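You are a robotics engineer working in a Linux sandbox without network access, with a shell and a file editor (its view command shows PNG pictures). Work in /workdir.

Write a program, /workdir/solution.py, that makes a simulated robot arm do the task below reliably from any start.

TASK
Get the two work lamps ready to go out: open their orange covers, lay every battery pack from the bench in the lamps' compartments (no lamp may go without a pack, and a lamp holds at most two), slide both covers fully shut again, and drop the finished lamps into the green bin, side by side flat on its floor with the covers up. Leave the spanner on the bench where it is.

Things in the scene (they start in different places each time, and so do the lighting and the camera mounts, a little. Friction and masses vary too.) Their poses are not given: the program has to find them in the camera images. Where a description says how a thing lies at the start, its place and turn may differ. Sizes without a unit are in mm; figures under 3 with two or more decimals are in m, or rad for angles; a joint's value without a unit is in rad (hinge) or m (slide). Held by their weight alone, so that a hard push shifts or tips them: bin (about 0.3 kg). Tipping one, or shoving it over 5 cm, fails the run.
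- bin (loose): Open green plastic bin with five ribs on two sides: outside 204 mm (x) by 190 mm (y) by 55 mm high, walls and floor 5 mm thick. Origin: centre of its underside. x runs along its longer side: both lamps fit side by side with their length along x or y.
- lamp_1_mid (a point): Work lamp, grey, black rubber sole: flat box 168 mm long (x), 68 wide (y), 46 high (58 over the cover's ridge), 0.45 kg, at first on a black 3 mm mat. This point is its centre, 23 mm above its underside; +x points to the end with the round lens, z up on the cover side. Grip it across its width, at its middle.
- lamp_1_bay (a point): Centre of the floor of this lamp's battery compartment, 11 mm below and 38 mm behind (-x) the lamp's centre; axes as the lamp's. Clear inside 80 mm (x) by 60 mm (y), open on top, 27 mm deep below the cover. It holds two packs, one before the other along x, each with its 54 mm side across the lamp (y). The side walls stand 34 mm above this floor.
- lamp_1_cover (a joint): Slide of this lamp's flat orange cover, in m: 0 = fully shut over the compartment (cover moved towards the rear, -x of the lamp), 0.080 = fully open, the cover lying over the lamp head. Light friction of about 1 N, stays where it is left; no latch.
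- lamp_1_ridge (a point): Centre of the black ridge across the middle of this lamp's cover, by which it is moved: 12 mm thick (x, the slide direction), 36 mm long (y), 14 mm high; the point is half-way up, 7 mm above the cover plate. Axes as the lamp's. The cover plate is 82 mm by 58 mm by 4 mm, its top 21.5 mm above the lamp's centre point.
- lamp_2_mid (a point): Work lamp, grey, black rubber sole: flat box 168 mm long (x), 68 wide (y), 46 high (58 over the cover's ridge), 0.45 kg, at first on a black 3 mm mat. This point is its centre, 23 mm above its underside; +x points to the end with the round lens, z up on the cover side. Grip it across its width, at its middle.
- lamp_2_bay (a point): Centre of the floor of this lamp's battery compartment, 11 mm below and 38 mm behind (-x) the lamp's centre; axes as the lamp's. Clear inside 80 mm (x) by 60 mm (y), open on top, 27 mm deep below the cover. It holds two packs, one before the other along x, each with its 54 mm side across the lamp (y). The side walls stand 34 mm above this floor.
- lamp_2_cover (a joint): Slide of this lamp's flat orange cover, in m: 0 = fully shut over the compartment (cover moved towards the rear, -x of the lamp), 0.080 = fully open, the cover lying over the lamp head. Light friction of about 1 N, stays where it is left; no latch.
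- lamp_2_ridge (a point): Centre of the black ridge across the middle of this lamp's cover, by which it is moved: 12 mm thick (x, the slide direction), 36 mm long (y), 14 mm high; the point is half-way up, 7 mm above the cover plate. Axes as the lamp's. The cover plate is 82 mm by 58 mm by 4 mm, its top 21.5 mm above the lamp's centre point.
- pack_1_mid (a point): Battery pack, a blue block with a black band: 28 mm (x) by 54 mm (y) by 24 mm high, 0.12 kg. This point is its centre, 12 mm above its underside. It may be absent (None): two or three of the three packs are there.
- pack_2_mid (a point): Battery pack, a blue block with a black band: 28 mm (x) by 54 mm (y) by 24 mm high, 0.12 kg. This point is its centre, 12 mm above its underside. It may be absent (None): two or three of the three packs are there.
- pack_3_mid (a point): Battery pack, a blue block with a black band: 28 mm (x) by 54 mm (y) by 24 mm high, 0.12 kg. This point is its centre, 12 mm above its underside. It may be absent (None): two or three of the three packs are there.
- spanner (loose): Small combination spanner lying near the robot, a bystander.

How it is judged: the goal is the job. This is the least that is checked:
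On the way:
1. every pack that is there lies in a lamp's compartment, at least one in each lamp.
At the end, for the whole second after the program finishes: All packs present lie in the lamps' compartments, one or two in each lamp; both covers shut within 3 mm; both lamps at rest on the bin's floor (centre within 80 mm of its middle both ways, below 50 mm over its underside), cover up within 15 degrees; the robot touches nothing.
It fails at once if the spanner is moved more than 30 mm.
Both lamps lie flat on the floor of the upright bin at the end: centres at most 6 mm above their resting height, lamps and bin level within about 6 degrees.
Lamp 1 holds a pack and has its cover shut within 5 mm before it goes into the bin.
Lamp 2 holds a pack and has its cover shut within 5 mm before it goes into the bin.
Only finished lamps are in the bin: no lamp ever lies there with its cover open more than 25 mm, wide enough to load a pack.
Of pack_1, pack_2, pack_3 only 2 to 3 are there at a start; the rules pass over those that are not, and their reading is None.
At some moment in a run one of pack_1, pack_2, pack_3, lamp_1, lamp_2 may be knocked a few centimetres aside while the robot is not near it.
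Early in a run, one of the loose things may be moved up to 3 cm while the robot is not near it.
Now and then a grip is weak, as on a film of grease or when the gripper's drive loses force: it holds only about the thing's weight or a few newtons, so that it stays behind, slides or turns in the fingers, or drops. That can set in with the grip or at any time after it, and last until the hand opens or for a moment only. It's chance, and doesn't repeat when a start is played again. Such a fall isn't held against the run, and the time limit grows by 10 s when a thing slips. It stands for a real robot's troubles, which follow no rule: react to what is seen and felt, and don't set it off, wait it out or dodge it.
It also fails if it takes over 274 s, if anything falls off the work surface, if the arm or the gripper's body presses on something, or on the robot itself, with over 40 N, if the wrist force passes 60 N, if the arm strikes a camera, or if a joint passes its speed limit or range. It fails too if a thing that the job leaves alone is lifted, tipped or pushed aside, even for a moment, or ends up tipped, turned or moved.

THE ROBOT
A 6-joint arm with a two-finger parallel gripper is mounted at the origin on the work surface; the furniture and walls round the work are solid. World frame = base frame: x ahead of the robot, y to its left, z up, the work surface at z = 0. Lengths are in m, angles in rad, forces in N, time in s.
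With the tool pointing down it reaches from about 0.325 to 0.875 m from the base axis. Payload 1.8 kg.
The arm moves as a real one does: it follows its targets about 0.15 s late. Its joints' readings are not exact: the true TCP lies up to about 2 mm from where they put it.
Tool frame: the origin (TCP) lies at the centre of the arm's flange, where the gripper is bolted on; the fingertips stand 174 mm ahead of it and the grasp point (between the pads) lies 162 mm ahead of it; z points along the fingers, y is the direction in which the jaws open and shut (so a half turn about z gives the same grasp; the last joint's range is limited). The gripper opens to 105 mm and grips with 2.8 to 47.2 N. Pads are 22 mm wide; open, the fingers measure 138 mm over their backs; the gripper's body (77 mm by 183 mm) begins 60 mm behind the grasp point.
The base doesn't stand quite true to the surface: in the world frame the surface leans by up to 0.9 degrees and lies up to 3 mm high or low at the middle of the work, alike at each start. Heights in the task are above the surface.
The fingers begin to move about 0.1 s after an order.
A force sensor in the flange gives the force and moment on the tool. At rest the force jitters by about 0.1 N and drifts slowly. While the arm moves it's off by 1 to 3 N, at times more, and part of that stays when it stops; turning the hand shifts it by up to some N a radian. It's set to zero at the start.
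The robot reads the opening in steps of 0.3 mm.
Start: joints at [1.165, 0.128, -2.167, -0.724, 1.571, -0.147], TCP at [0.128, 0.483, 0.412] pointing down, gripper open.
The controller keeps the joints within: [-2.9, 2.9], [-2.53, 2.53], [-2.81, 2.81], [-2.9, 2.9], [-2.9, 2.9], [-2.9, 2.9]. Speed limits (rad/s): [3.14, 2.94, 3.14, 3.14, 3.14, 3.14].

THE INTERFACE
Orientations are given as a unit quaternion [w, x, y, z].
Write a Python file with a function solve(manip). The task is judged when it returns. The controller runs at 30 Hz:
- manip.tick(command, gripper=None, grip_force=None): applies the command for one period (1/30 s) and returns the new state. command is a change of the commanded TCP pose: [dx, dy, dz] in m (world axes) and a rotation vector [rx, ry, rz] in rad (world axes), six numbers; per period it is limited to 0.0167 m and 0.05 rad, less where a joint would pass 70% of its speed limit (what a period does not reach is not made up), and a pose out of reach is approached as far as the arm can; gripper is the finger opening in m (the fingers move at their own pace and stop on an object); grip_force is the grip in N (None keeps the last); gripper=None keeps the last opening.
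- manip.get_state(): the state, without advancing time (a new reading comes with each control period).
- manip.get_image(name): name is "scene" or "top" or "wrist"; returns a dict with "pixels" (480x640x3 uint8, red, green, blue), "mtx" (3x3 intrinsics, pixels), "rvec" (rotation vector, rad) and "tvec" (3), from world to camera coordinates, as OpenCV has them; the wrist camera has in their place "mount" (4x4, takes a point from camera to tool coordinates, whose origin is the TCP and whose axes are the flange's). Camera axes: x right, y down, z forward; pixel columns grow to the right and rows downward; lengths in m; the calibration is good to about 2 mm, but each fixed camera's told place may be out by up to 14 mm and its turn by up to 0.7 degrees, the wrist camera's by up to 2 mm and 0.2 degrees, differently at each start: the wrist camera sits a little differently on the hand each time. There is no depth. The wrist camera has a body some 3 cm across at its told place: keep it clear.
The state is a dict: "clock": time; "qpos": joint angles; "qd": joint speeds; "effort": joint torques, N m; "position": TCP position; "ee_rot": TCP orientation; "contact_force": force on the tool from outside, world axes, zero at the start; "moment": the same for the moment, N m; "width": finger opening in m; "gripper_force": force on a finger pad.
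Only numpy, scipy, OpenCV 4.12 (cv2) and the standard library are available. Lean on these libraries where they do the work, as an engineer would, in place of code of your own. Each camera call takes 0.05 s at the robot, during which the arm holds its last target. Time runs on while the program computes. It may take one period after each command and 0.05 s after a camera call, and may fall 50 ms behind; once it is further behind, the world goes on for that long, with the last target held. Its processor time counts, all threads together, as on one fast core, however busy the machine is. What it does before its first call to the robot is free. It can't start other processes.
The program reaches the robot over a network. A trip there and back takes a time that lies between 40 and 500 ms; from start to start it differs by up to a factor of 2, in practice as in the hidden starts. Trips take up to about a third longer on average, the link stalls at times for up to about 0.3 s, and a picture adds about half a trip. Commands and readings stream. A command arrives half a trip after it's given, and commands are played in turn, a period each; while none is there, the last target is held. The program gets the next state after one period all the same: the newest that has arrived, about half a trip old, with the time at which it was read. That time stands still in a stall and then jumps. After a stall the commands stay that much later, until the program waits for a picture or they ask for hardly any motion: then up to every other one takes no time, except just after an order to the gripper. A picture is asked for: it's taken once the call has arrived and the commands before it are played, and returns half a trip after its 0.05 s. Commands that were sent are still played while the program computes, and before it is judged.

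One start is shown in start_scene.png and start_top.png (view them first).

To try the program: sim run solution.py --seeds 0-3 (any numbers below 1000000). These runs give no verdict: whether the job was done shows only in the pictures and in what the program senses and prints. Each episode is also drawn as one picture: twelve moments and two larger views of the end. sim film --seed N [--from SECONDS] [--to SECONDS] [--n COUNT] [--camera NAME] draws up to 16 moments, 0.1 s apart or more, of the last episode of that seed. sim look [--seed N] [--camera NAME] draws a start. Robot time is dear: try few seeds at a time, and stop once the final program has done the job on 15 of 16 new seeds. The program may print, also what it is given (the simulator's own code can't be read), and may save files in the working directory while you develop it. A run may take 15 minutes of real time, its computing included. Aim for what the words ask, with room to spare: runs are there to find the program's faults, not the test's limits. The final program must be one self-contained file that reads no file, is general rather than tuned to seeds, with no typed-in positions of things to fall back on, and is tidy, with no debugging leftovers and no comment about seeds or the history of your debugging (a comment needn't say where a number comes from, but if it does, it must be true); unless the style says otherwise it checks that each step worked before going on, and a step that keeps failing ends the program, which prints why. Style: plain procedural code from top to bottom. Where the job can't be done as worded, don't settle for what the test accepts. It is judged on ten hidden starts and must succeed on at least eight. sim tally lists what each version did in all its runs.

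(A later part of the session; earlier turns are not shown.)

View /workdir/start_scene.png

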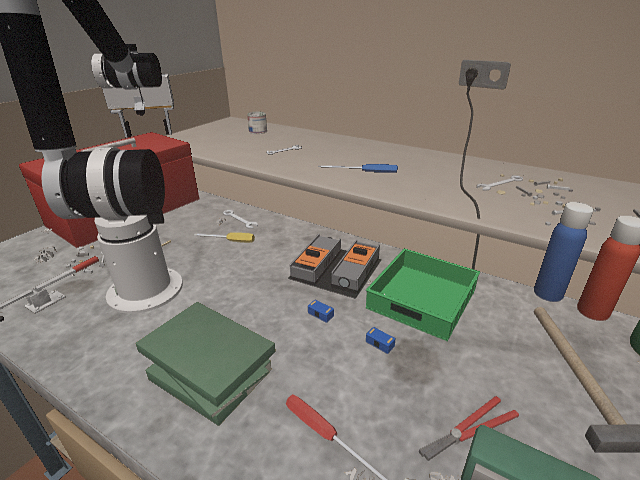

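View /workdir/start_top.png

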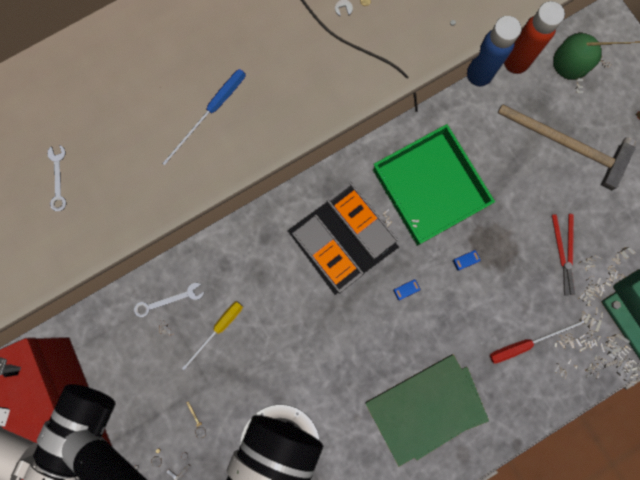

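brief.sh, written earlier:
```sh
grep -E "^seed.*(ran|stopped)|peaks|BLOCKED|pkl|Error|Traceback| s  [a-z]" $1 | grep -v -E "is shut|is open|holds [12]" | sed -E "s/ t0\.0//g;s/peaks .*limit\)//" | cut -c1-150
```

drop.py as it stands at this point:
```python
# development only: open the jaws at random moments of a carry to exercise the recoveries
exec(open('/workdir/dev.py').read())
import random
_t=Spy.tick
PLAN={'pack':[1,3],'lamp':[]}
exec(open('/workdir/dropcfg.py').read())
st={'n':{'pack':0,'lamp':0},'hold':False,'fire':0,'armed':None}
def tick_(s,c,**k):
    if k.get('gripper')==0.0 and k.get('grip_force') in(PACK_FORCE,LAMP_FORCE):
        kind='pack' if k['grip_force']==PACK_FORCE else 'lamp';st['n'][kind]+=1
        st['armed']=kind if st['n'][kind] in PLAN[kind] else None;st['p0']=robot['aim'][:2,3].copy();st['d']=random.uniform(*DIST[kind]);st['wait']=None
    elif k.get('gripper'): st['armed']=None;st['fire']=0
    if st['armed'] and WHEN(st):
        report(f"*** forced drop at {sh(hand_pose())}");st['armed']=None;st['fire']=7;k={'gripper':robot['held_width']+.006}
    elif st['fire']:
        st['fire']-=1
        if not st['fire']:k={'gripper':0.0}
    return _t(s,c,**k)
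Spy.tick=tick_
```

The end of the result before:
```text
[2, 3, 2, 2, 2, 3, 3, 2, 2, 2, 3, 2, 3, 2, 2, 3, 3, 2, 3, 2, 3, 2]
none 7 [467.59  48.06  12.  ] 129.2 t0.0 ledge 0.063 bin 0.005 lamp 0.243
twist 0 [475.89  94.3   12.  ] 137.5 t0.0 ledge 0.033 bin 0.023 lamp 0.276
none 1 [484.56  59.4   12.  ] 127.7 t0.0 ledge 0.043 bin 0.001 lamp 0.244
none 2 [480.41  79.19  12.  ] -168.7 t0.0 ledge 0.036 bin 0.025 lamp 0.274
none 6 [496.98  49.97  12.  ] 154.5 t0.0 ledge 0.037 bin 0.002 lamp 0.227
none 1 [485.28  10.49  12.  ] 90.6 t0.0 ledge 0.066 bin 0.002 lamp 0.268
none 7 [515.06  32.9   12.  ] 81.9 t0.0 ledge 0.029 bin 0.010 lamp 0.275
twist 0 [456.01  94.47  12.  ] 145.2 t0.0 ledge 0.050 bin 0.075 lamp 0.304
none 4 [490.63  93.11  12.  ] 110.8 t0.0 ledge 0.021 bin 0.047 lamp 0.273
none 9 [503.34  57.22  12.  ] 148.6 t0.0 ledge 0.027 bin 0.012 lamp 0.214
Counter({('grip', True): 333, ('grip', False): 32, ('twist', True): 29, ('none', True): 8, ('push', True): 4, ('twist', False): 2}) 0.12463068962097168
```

```bash
cd /workdir; cat > probe3.py <<'E'
exec(open('/workdir/dev.py').read())
def TEST(manip):
    robot.update(manip=manip, state=manip.get_state(), mount_error=np.zeros(3));robot["aim"] = hand_pose()
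    survey();first_close_looks();scene["work_area"] = work_area()
    F=upright((0,0,0),LEDGE_YAW)
    for yaw,n0 in((0,.44),(-np.pi/2,.385)):
        travel(F@upright((n0,-.1,.035),yaw));settle();f0=robot['state']['contact_force']
        for i in range(330):
            command(pose(F[:3,0]*.003/30)@robot['aim'])
            if np.linalg.norm(robot['state']['contact_force']-f0)>3.5:break
        print('touch',yaw,i,relative(F,hand_pose())[:3,3]*1e3,robot['state']['contact_force']-f0)
        move(pose(-F[:3,0]*.015)@robot['aim']);rise()
    p=scene['packs'][0]
    for tw in(30,-45,15):
        look_at_pack(p,LEDGE_YAW);pl=plan_pack_grip(p['pose'],obstacles(without=p),(ENDS,),.014,(-24,),(tw,)) or plan_pack_grip(p['pose'],obstacles(without=p),(ENDS,),.014,(0,),(tw,));print(tw,sh(pl['hand']),pl['opening'])
        h=pick_up(p,pl)
        if h is not None: forget(p);set_on_bench(h);p=scene['packs'][-1]
    look_at_pack(p,LEDGE_YAW);print(push_pack_clear(p),sh(p['pose']));look_at_pack(p,LEDGE_YAW)
E
sim run probe3.py --seeds 4 | grep -v look_at_lamp | cut -c1-140
```

```text
seed 4: ran (87.73 s, 0.41 s of it while the program computed)
  peaks (forces smoothed over 0.04 s; joint_speed as a share of its limit): {'wrist_N': 12.81, 'joint_speed': 0.57}
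  printed:
       0.1 s  found the bin, two lamps and 2 packs
       0.3 s      [1] calibrate_wrist_camera True [-1.1 -0.2 -1.4]
       5.5 s      [2] look_at_bin [ 552.8 -355.2   26.1] y28.3 t0.0
    touch 0 329 [ 472.1 -100.1   34.9] [-0.4 -0.5  0. ]
    touch -1.5707963267948966 257 [409.3 -99.9  34.9] [-3.  -2.3  0.7]
      42.3 s      [7] look_at_pack True [ 381.5 -228.6    9.7] y120.2 t0.0 q1.00 True
    30 [ 381.5 -228.6   11.3] y60.2 t24.0 0.07276537180435967
      46.8 s        feel dev first 0.6 max 2.6 end [ 0.5 -0.9  0.6] F 1.7
      47.3 s      [7] grip True w58.7 f14.0
      47.7 s  the grip on the pack did not hold
      51.6 s      [8] look_at_pack True [ 383.3 -227.8    9.9] y60.6 t0.0 q1.00 True
    -45 [ 383.3 -227.8   11.4] y-74.4 t24.0 0.06998275605729688
      57.9 s        feel dev first 1.9 max 1.9 end [0.7 0.2 0.6] F 1.3
      58.5 s      [8] grip True w31.5 f13.0
      62.8 s        feel dev first 1.2 max 3.1 end [-0.1  0.1  0.6] F 2.9
      67.0 s      [9] look_at_pack True [ 383.8 -240.3    9.4] y93.0 t0.0 q1.00 True
    15 [ 383.8 -240.3   11. ] y18.0 t24.0 0.07140692788248026
      71.3 s        feel dev first 1.1 max 1.5 end [0.4 0.4 0.6] F 1.4
      71.8 s      [9] grip True w57.9 f14.0
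      76.2 s        feel dev first 4.3 max 4.3 end [ 1.5 -0.6  0.5] F 1.5
      78.7 s      [10] look_at_pack True [ 383.7 -241.9    9.6] y95.2 t0.0 q0.98 True
      78.7 s  pushing a pack clear
      82.2 s        feel dev first 1.8 max 1.8 end [0.7 0.1 0.6] F 1.9
      83.9 s        feel dev first 0.8 max 3.5 end [-0.4 -0.2  0.7] F 2.0
    True [ 438.4 -236.9    9.6] y95.2 t0.0
      86.3 s      [11] look_at_pack True [ 435.4 -234.4   10.1] y95.4 t0.0 q1.00 True
    /workdir/d/run_221567892.pkl
    q [-0.91, -0.2, -2.69, -2.5, 1.3, -1.98] [1.17, 1.23, -1.87, -0.71, 1.96, 1.16]
seed 4 drawn, picture: /workdir/pics/film_30_4.png
1 run
```

```bash
cd /workdir && wc solution.py && sed -n 1,480p solution.py
```

```bash
cd /workdir && sed -n 480,930p solution.py
```

```bash
cd /workdir && sed -n '930,$p' solution.py; cat ed.py brief.sh dev.py
```

```text
 1355  7746 60169 solution.py
"""Load two work lamps with battery packs, shut their covers and put them in the bin.

The top camera gives a first rough map. Before each move the wrist camera measures the
things concerned, by fitting their known shapes to colour edges. Grips and release
heights are chosen by checking a box model of the hand against box models of the scene.
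Each step is checked, and repeated from a fresh look if it did not work.

Poses are 4x4 matrices, lengths are in metres. The "hand" frame has its origin between
the fingertips, z up the fingers, y along the jaws and x towards the wrist camera.
"""
import itertools

import cv2
import numpy as np
from scipy.optimize import least_squares, linear_sum_assignment
from scipy.spatial.transform import Rotation

MM = 0.001
RATE = 30
TRIES = 5

# The arm: shoulder height, sideways offset of the wrist, its length, and its axis to the flange.
SHOULDER_HEIGHT, WRIST_OFFSET, WRIST_LENGTH, WRIST_TO_FLANGE = 0.277, 0.073, 0.204, 0.042
NEAREST_RADIUS = 0.372   # nearer to the base, the elbow comes close to its limit

# The hand.
TIP_LENGTH = 174 * MM
CAMERA_AHEAD = 70 * MM
FINGER = np.array([22, 16.5, 72]) * MM
WIDE_OPEN = 104 * MM
TRAVEL_HEIGHT, CLOSE_LOOK, WIDE_LOOK = 0.105, 0.13, 0.26   # heights of the fingertips
FAST, BRISK, SLOW, CREEP = 0.2, 0.09, 0.025, 0.006   # speeds, m/s
PACK_FORCE, LAMP_FORCE = 14, 30

# The things. A pack's frame has x along its longest side and z through its terminals.
LAMP = np.array([168, 68, 46]) * MM
COVER = np.array([82, 58, 4]) * MM
COVER_Z = 19.5 * MM
COVER_TRAVEL = 80 * MM
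BAY = np.array([-38, 0, -11]) * MM
BAY_REAR, BAY_FRONT = -78 * MM, 1 * MM   # the front is the edge of the open cover
RIDGE = np.array([12, 36, 14]) * MM
LAMP_MASS, PACK_MASS = 0.45, 0.12
PACK = np.array([54, 28, 24]) * MM
TERMINALS = np.array([[21, 0, 12.3], [-21, 0, 12.3]]) * MM
BIN = np.array([204, 190, 55]) * MM
BIN_WALL = 5 * MM
ENDS, SIDES = 0, 1   # a pack is gripped by its ends or by its sides: the jaws' axis in its frame

# The fixed ledge behind the bench: direction of its normal, distances of its wall and of
# its overhanging lip from the base axis, and the heights between which the lip lies.
LEDGE_YAW, LEDGE_WALL, LEDGE_LIP, LIP_HEIGHTS = np.radians(30), 0.492, 0.485, (0.1, 0.14)

# For each kind of thing: the size its outline appears to have, the radius of its edges,
# and the threshold for its colour.
SHAPES = {"cover": (COVER - (0.85 * MM, 0.85 * MM, 0), 0, 80),
          "pack": (PACK, 2.5 * MM, 45),
          "bin": (BIN + (1.7 * MM, 1.7 * MM, 0), 0, 55)}

robot = {}
scene = {}


# ---------------------------------------------------------------- geometry

def pose(position=(0, 0, 0), rotvec=(0, 0, 0)):
    T = np.eye(4)
    T[:3, :3] = cv2.Rodrigues(np.array(rotvec, float))[0]
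    T[:3, 3] = position
    return T


def upright(position, yaw):
    return pose(position, (0, 0, yaw))


def yaw_of(T):
    return np.arctan2(T[1, 0], T[0, 0])


def tilt_of(T):
    return np.degrees(np.arccos(np.clip(T[2, 2], -1, 1)))


def raised(T, height):
    return pose((0, 0, height)) @ T


def at_height(T, z):
    return raised(T, z - T[2, 3])


def transform(T, points):
    return np.asarray(points) @ T[:3, :3].T + T[:3, 3]


def relative(frame, T):
    return np.linalg.inv(frame) @ T


def distance(A, B):
    return np.linalg.norm(A[:2, 3] - B[:2, 3])


def half_turns(T):
    return [T, T @ pose(rotvec=(0, 0, np.pi))]


def facing(T, yaw):
    """T or its half turn, whichever points more nearly along yaw."""
    return max(half_turns(T), key=lambda option: np.cos(yaw_of(option) - yaw))


def half_extent(T, size):
    return np.abs(T[:3, :3]) @ size / 2


def ledge_distance(T):
    return LEDGE_WALL - relative(upright((0, 0, 0), LEDGE_YAW), T)[0, 3]


def boxes_at(T, rows):
    """Boxes (pose, size) from rows of centre and size, in mm in the frame T."""
    return [(T @ pose(row[:3]), row[3:]) for row in np.array(rows) * MM]


def hand_boxes(hand, opening):
    y = (opening + FINGER[1]) / 2 / MM
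    return boxes_at(hand, [(0, y, 36, *FINGER / MM), (0, -y, 36, *FINGER / MM),
                           (0, 0, 123, 77, 183, 102),
                           (0, 0, 240, 100, 100, 132),  # wrist
                           (70, -6, 154, 36, 36, 36),   # wrist camera
                           (-45, 0, 90, 44, 44, 52)])   # housing on the other side


def lamp_boxes(lamp):
    x = (BAY[0] + lamp["slide"]) / MM
    walls = boxes_at(lamp["pose"], [(0, 32, 0, 168, 4, 46), (0, -32, 0, 168, 4, 46),
                                    (43, 0, -3.5, 82, 68, 39), (-81, 0, -3.5, 6, 68, 39),
                                    (-38, 0, -17, 80, 68, 12),
                                    (x, 0, 19.5, 82, 58, 4), (x, 0, 28.5, 12, 36, 14)])
    return walls + [(lamp["pose"] @ pack, PACK) for pack in lamp["packs"]]


def ledge_boxes():
    frame = upright((0, 0, 0), LEDGE_YAW)
    return [(frame @ pose((LEDGE_WALL + 0.5, 0, 0)), (1, 3, 2 * LIP_HEIGHTS[0])),
            (frame @ pose((LEDGE_LIP + 0.5, 0, np.mean(LIP_HEIGHTS))), (1, 3, np.ptp(LIP_HEIGHTS)))]


def obstacles(without=None):
    """Boxes of everything known, but for one lamp or loose pack."""
    boxes = ledge_boxes()
    boxes += boxes_at(scene["bin"], [(99.5, 0, 0, 5, 190, 55), (-99.5, 0, 0, 5, 190, 55),
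                                     (0, 92.5, 0, 204, 5, 55), (0, -92.5, 0, 204, 5, 55),
                                     (0, 0, -25, 204, 190, 5)])
    for lamp in scene["lamps"]:
        if lamp is not without:
            boxes += lamp_boxes(lamp)
    return boxes + [(pack["pose"], PACK) for pack in scene["packs"] if pack is not without]


def clearance(boxes, others):
    """Smallest gap between two sets of boxes, by separating axes; negative on overlap."""
    A, B = (np.array([T for T, _ in group]) for group in (boxes, others))
    size_a, size_b = (np.array([size for _, size in group]) for group in (boxes, others))
    a, b = np.broadcast_arrays(A[:, None, :3, :3].swapaxes(2, 3), B[None, :, :3, :3].swapaxes(2, 3))
    crossed = np.cross(a[:, :, :, None], b[:, :, None]).reshape(len(A), len(B), 9, 3)
    axes = np.concatenate([a, b, crossed], axis=2)
    length = np.linalg.norm(axes, axis=3)
    apart = np.abs(np.einsum("ijkc,ijc->ijk", axes, A[:, None, :3, 3] - B[None, :, :3, 3]))
    apart -= np.einsum("ijkm,im->ijk", np.abs(axes @ a.swapaxes(2, 3)), size_a / 2)
    apart -= np.einsum("ijkm,jm->ijk", np.abs(axes @ b.swapaxes(2, 3)), size_b / 2)
    return np.where(length > 1e-3, apart / np.maximum(length, 1e-3), -1).max(axis=2).min()


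def reachable(hand):
    """Whether the elbow and the last joint stay well within their ranges at this pose."""
    x, y, z = transform(hand, (0, 0, TIP_LENGTH + WRIST_TO_FLANGE))
    radius = np.sqrt(max(x * x + y * y - WRIST_OFFSET ** 2, 0))
    heading = np.arctan2(y, x) - np.arctan2(WRIST_OFFSET, radius)
    lean = np.arctan2(hand[:2, 2] @ (np.cos(heading), np.sin(heading)), hand[2, 2])
    out, up = radius - WRIST_LENGTH * np.cos(lean), z + WRIST_LENGTH * np.sin(lean)   # forearm's end
    return (out > 0.154 and up > 0.1 and np.hypot(out, up - SHOULDER_HEIGHT) < 0.68
            and abs(yaw_of(hand) - heading) < np.radians(130))


def hand_clearance(hand, opening, boxes):
    return clearance(hand_boxes(hand, opening), boxes) if reachable(hand) else -1


def lowest_clear(hand, opening, boxes, limit):
    """The hand raised just enough, by at most limit, to be clear of the boxes; or None."""
    for lift in np.arange(0, limit, 0.5 * MM):
        if hand_clearance(raised(hand, lift), opening, boxes) >= 2 * MM:
            return raised(hand, lift)
    return None


# ---------------------------------------------------------------- arm and gripper

def tick(command=(0, 0, 0, 0, 0, 0), **gripper):
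    robot["state"] = robot["manip"].tick(np.array(command, float), **gripper)
    return robot["state"]


def tool_pose():
    state = robot["state"]
    return pose(state["position"], Rotation.from_quat(np.roll(state["ee_rot"], -1)).as_rotvec())


def hand_pose():
    return tool_pose() @ pose((0, 0, TIP_LENGTH), (np.pi, 0, 0))


def command(hand):
    """Shift the commanded pose to `hand` in one period."""
    flange = (0, 0, TIP_LENGTH)
    turn = cv2.Rodrigues(hand[:3, :3] @ robot["aim"][:3, :3].T)[0].ravel()
    tick(np.r_[transform(hand, flange) - transform(robot["aim"], flange), turn])
    robot["aim"] = hand


def coordinates(hand):
    return np.r_[hand[:3, 3], Rotation.from_matrix(hand[:3, :3]).as_euler("ZYX")]


def move(hand, speed=FAST, stop=None):
    """Smooth straight move, bent outwards near the base; False if stop() cut it short."""
    start, end = coordinates(robot["aim"]), coordinates(hand)
    change = end - start
    length = np.linalg.norm(change[:3]) + 0.4 * np.linalg.norm(change[4:])   # leaning swings the wrist
    swing = np.arctan2(end[1], end[0]) - np.arctan2(start[1], start[0])
    duration = max(length / speed, 2.4 * np.sqrt(length),
                   np.linalg.norm(change[3:]) / 0.75, abs(change[3] - swing) / 0.95)
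    radii = np.minimum([np.hypot(*start[:2]), np.hypot(*end[:2])], NEAREST_RADIUS)
    for t in np.linspace(0, 1, int(duration * RATE) + 2)[1:]:
        share = t ** 3 * (10 - 15 * t + 6 * t * t)
        x = start + share * change
        x[:2] *= max(1, np.interp(share, (0, 1), radii) / np.hypot(*x[:2]))
        command(pose(x[:3], Rotation.from_euler("ZYX", x[3:]).as_rotvec()))
        if stop and stop():
            return False
    return True


def wait_until(done, timeout):
    end = robot["state"]["clock"] + timeout
    while not done():
        if tick()["clock"] > end:
            return False
    return True


def lag():
    return np.linalg.norm((robot["aim"] - hand_pose())[:3, 3])


def settle():
    """Wait for the arm to come to rest; make up any part of a move that it left out."""
    def at_rest():
        return lag() < 3 * MM and np.abs(robot["state"]["qd"]).max() < 0.012

    if not wait_until(at_rest, 2.5) and lag() > 3 * MM:
        goal, robot["aim"] = robot["aim"], hand_pose()
        move(goal, BRISK)
        wait_until(at_rest, 2.5)


def travel(hand, stop=None):
    """Go up, then upright across everything on the bench, then down to `hand`."""
    height = max(TRAVEL_HEIGHT, min(hand[2, 3], robot["aim"][2, 3]))
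    first, last = (at_height(T, max(T[2, 3], height)) for T in (robot["aim"], hand))
    straightened = [upright(T[:3, 3], yaw_of(T)) if tilt_of(T) > 5 else T for T in (first, last)]
    return all(move(T, FAST, stop) for T in (first, *straightened, last, hand)
               if not np.allclose(T, robot["aim"]))


def feel_way(hand, slow_stretch=0.0, limit=7, top_speed=BRISK):
    """Go straight to `hand` without turning; on meeting a force, back off and return False.

    The joints stick and then jump when they start from rest, so this is one unbroken move
    that slows towards its end, and it steers against any drift off its line."""
    way = (hand - robot["aim"])[:3, 3]
    left = np.linalg.norm(way)
    way /= max(left, 1e-9)
    force, speed, steer = robot["state"]["contact_force"], 0.0, np.zeros(3)

    def blocked():
        return np.linalg.norm(robot["state"]["contact_force"] - force) > limit

    while left > 0 and not blocked():
        speed = min(speed + 0.25 / RATE, top_speed, CREEP + 2.5 * left, SLOW + 3 * max(left - slow_stretch, 0))
        left = max(left - speed / RATE, 0)
        error = (hand - hand_pose())[:3, 3]
        steer += 0.25 * (0.7 * np.clip(error - way * (error @ way), -2 * MM, 2 * MM) - steer)
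        command(pose(steer - way * left) @ hand)
    wait_until(lambda: blocked() or (hand - hand_pose())[:3, 3] @ way < 0.7 * MM, 1.0)
    if not blocked():
        return True
    step = ((hand_pose() - robot["aim"])[:3, 3] @ way - 2 * MM) / 2 * way
    for _ in range(2):
        command(pose(step) @ robot["aim"])
    wait_until(lambda: lag() < 2 * MM, 1.0)
    return False


def descend(hand, slow_stretch, stop=None):
    """Come down onto `hand` in the plane of the pads, slowly over the last stretch."""
    up = np.array([0, 0, 1]) - hand[:3, 1] * hand[2, 1]
    above = pose(up / up[2] * max(TRAVEL_HEIGHT - hand[2, 3], slow_stretch)) @ hand
    if not travel(above, stop):
        return False
    wait_until(lambda: lag() < 2.5 * MM, 1.5)
    return not (stop and stop()) and feel_way(hand, slow_stretch)


def rise(stop=None):
    return move(at_height(robot["aim"], max(robot["aim"][2, 3], TRAVEL_HEIGHT)), FAST / 2, stop)


def set_jaws(opening, wait=True):
    tick(gripper=opening)
    if wait:
        wait_until(lambda: abs(robot["state"]["width"] - opening) < 1.2 * MM, 1.5)


def grip(narrowest, widest, force):
    """Close the jaws; True if they hold something of about the expected width."""
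    tick(gripper=0.0, grip_force=force)
    wait_until(lambda: robot["state"]["gripper_force"] > 0.7 * force
               or robot["state"]["width"] < narrowest - 5 * MM, 1.8)
    for _ in range(5):
        tick()
    robot["held_width"], robot["grip_force"] = robot["state"]["width"], force
    return narrowest - 4 * MM < robot["held_width"] < widest + 4 * MM


def dropped():
    return robot["state"]["width"] < robot["held_width"] - 5 * MM


def grip_failing():
    """The thing is gone, or the pads have lost a good part of their force."""
    return dropped() or robot["state"]["gripper_force"] < 0.75 * robot["grip_force"]


def put_down(hand):
    """Lower a badly held thing to `hand`, gripping so lightly that it can settle in the fingers."""
    if not dropped():
        tick(gripper=0.0, grip_force=min(robot["grip_force"], 12))
        move(hand, 2 * SLOW, dropped)
        wait_until(lambda: dropped() or lag() < 2 * MM, 1.0)


def let_go(opening):
    set_jaws(opening)
    rise()


# ---------------------------------------------------------------- vision

def picture(name="wrist"):
    if name == "wrist":
        settle()
    image = robot["manip"].get_image(name)
    robot["state"] = robot["manip"].get_state()
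    rgb = image["pixels"].astype(np.float32)
    red, green, blue = cv2.split(rgb)
    view = {"K": image["mtx"], "rgb": rgb, "cover": np.minimum(red - blue, 2 * (green - blue)),
            "pack": 255 * (blue - np.maximum(red, green)) / (blue + 30),
            "bin": 255 * (green - np.maximum(red, blue)) / (green + 30)}
    for kind, (_, _, threshold) in SHAPES.items():
        mask = (cv2.GaussianBlur(view[kind], (3, 3), 0.7) > threshold).astype(np.uint8)
        contours = cv2.findContours(mask, cv2.RETR_EXTERNAL, cv2.CHAIN_APPROX_NONE)[0]
        view[kind, "contours"] = [contour for contour in contours if len(contour) >= 30]
        view[kind, "mask"] = cv2.drawContours(np.zeros_like(red), view[kind, "contours"], -1, 1, cv2.FILLED)
    if name == "wrist":
        view["mount"] = pose(robot["mount_error"]) @ image["mount"]
        view["pose"] = tool_pose() @ view["mount"]
        view["hand"] = hand_pose()
    else:
        view["pose"] = np.linalg.inv(pose(image["tvec"], image["rvec"]))
    return view


def project(view, points):
    rays = (np.asarray(points) - view["pose"][:3, 3]) @ view["pose"][:3, :3] @ view["K"].T
    return rays[..., :2] / rays[..., 2:]


def unproject(view, pixels, z):
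    """Where the rays through the pixels meet the level z."""
    rays = np.c_[pixels, np.ones(len(pixels))] @ np.linalg.inv(view["K"]).T @ view["pose"][:3, :3].T
    eye = view["pose"][:3, 3]
    return eye + rays * (z - eye[2]) / rays[:, 2:]


def sample(image, pixels):
    return cv2.remap(image, pixels.astype(np.float32), None, cv2.INTER_LINEAR,
                     borderMode=cv2.BORDER_REPLICATE)


def find_edges(image, pixels, normals, reach):
    """The steepest fall, or change of colour, along each normal: its place and strength."""
    steps = np.arange(-reach - 1, reach + 1.1, 0.5)
    profiles = sample(image, pixels[:, None] + normals[:, None] * steps[:, None])
    fall, steps = profiles[:, :-2] - profiles[:, 2:], steps[1:-1]
    if fall.ndim == 3:
        fall = np.linalg.norm(fall, axis=2)
    weights = np.clip(fall - 0.4 * fall.max(axis=1, keepdims=True), 0, None)
    weights *= np.abs(steps - steps[fall.argmax(axis=1), None]) <= 1.5
    shift = weights @ steps / (weights.sum(axis=1) + 1e-9)
    return pixels + normals * shift[:, None], fall.max(axis=1)


def calibrate_wrist_camera():
    """Correct the camera's told place from the outline of the black pads of the open hand."""
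    view = picture()
    darkness = -view["rgb"].max(axis=2)
    outline = np.array([(10.4, 8.7, 173), (10.4, -0.3, 173), (7.4, -0.3, 173), (0, 5.3, 173),
                        (-7.4, -0.3, 173), (-10.4, -0.3, 173), (-10.4, -0.3, 135)]) * MM
    outline[:, 1] += robot["state"]["width"] / 2
    points = np.vstack([np.linspace(a, b, count + 4)[2:-2] for a, b, count
                        in zip(outline, outline[1:], (10, 3, 10, 10, 3, 20))])
    along = np.repeat(np.diff(outline, axis=0), (10, 3, 10, 10, 3, 20), axis=0)
    points = np.vstack([points, points * (1, -1, 1)])
    along = np.vstack([along, along * (-1, 1, -1)])

    def pixels(error, where=points):
        return project({"K": view["K"], "pose": pose(error) @ view["mount"]}, where)

    error = np.zeros(3)
    for reach in (8, 4, 2):
        normals = (pixels(error, points + 0.01 * along) - pixels(error))[:, ::-1] * (-1, 1)
        normals /= np.linalg.norm(normals, axis=1, keepdims=True)
        edges, _ = find_edges(darkness, pixels(error), normals, reach)
        fit = least_squares(lambda x: ((pixels(x) - edges) * normals).sum(axis=1), error,
                            loss="soft_l1", f_scale=0.3, x_scale=MM)
        error = fit.x
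    if np.median(np.abs(fit.fun)) > 0.6 or np.abs(error).max() > 4 * MM:
        return False
    robot["mount_error"] = error
    return True


def find_blobs(view, kind, z):
    """Patches of a thing's colour, as rectangles at level z with x along the longer side."""
    blobs = []
    for contour in view[kind, "contours"]:
        centre, size, angle = cv2.minAreaRect(unproject(view, contour[:, 0], z)[:, :2].astype(np.float32))
        yaw = np.radians(angle + 90 * (size[0] < size[1]))
        blobs.append({"pose": upright((*centre, z), yaw), "contour": contour,
                      "size": np.array([max(size), min(size)])})
    return blobs


def sized(blobs, size, low, high):
    return [blob for blob in blobs
            if np.all((blob["size"] > low * size[:2]) & (blob["size"] < high * size[:2]))]


def in_sight(pixels):
    """Which pixels lie within the wrist picture, and not behind the hand or its open fingers."""
    u, v = np.transpose(pixels)
    return (u > 3) & (u < 636) & (v > 3) & (v < np.where(np.abs(u - 335) < 95, 368, 272))


def outline_edges(view, kind, T, reach):
    """Points on the outline of a box at T, their normals, and the colour edges near them."""
    size, radius, _ = SHAPES[kind]
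    corners = np.array(list(itertools.product((-0.5, 0.5), repeat=3))) * (size - 2 * radius)
    pixels = project(view, transform(T, corners))
    hull = cv2.convexHull(pixels.astype(np.float32), returnPoints=False)[:, 0]
    points, normals = [], []
    for i, j in zip(hull, np.roll(hull, -1)):
        du, dv = pixels[j] - pixels[i]
        length = min(np.hypot(du, dv), 1000)
        for share in np.arange(3, length - 3, 3) / length:
            points.append(corners[i] + share * (corners[j] - corners[i]))
```

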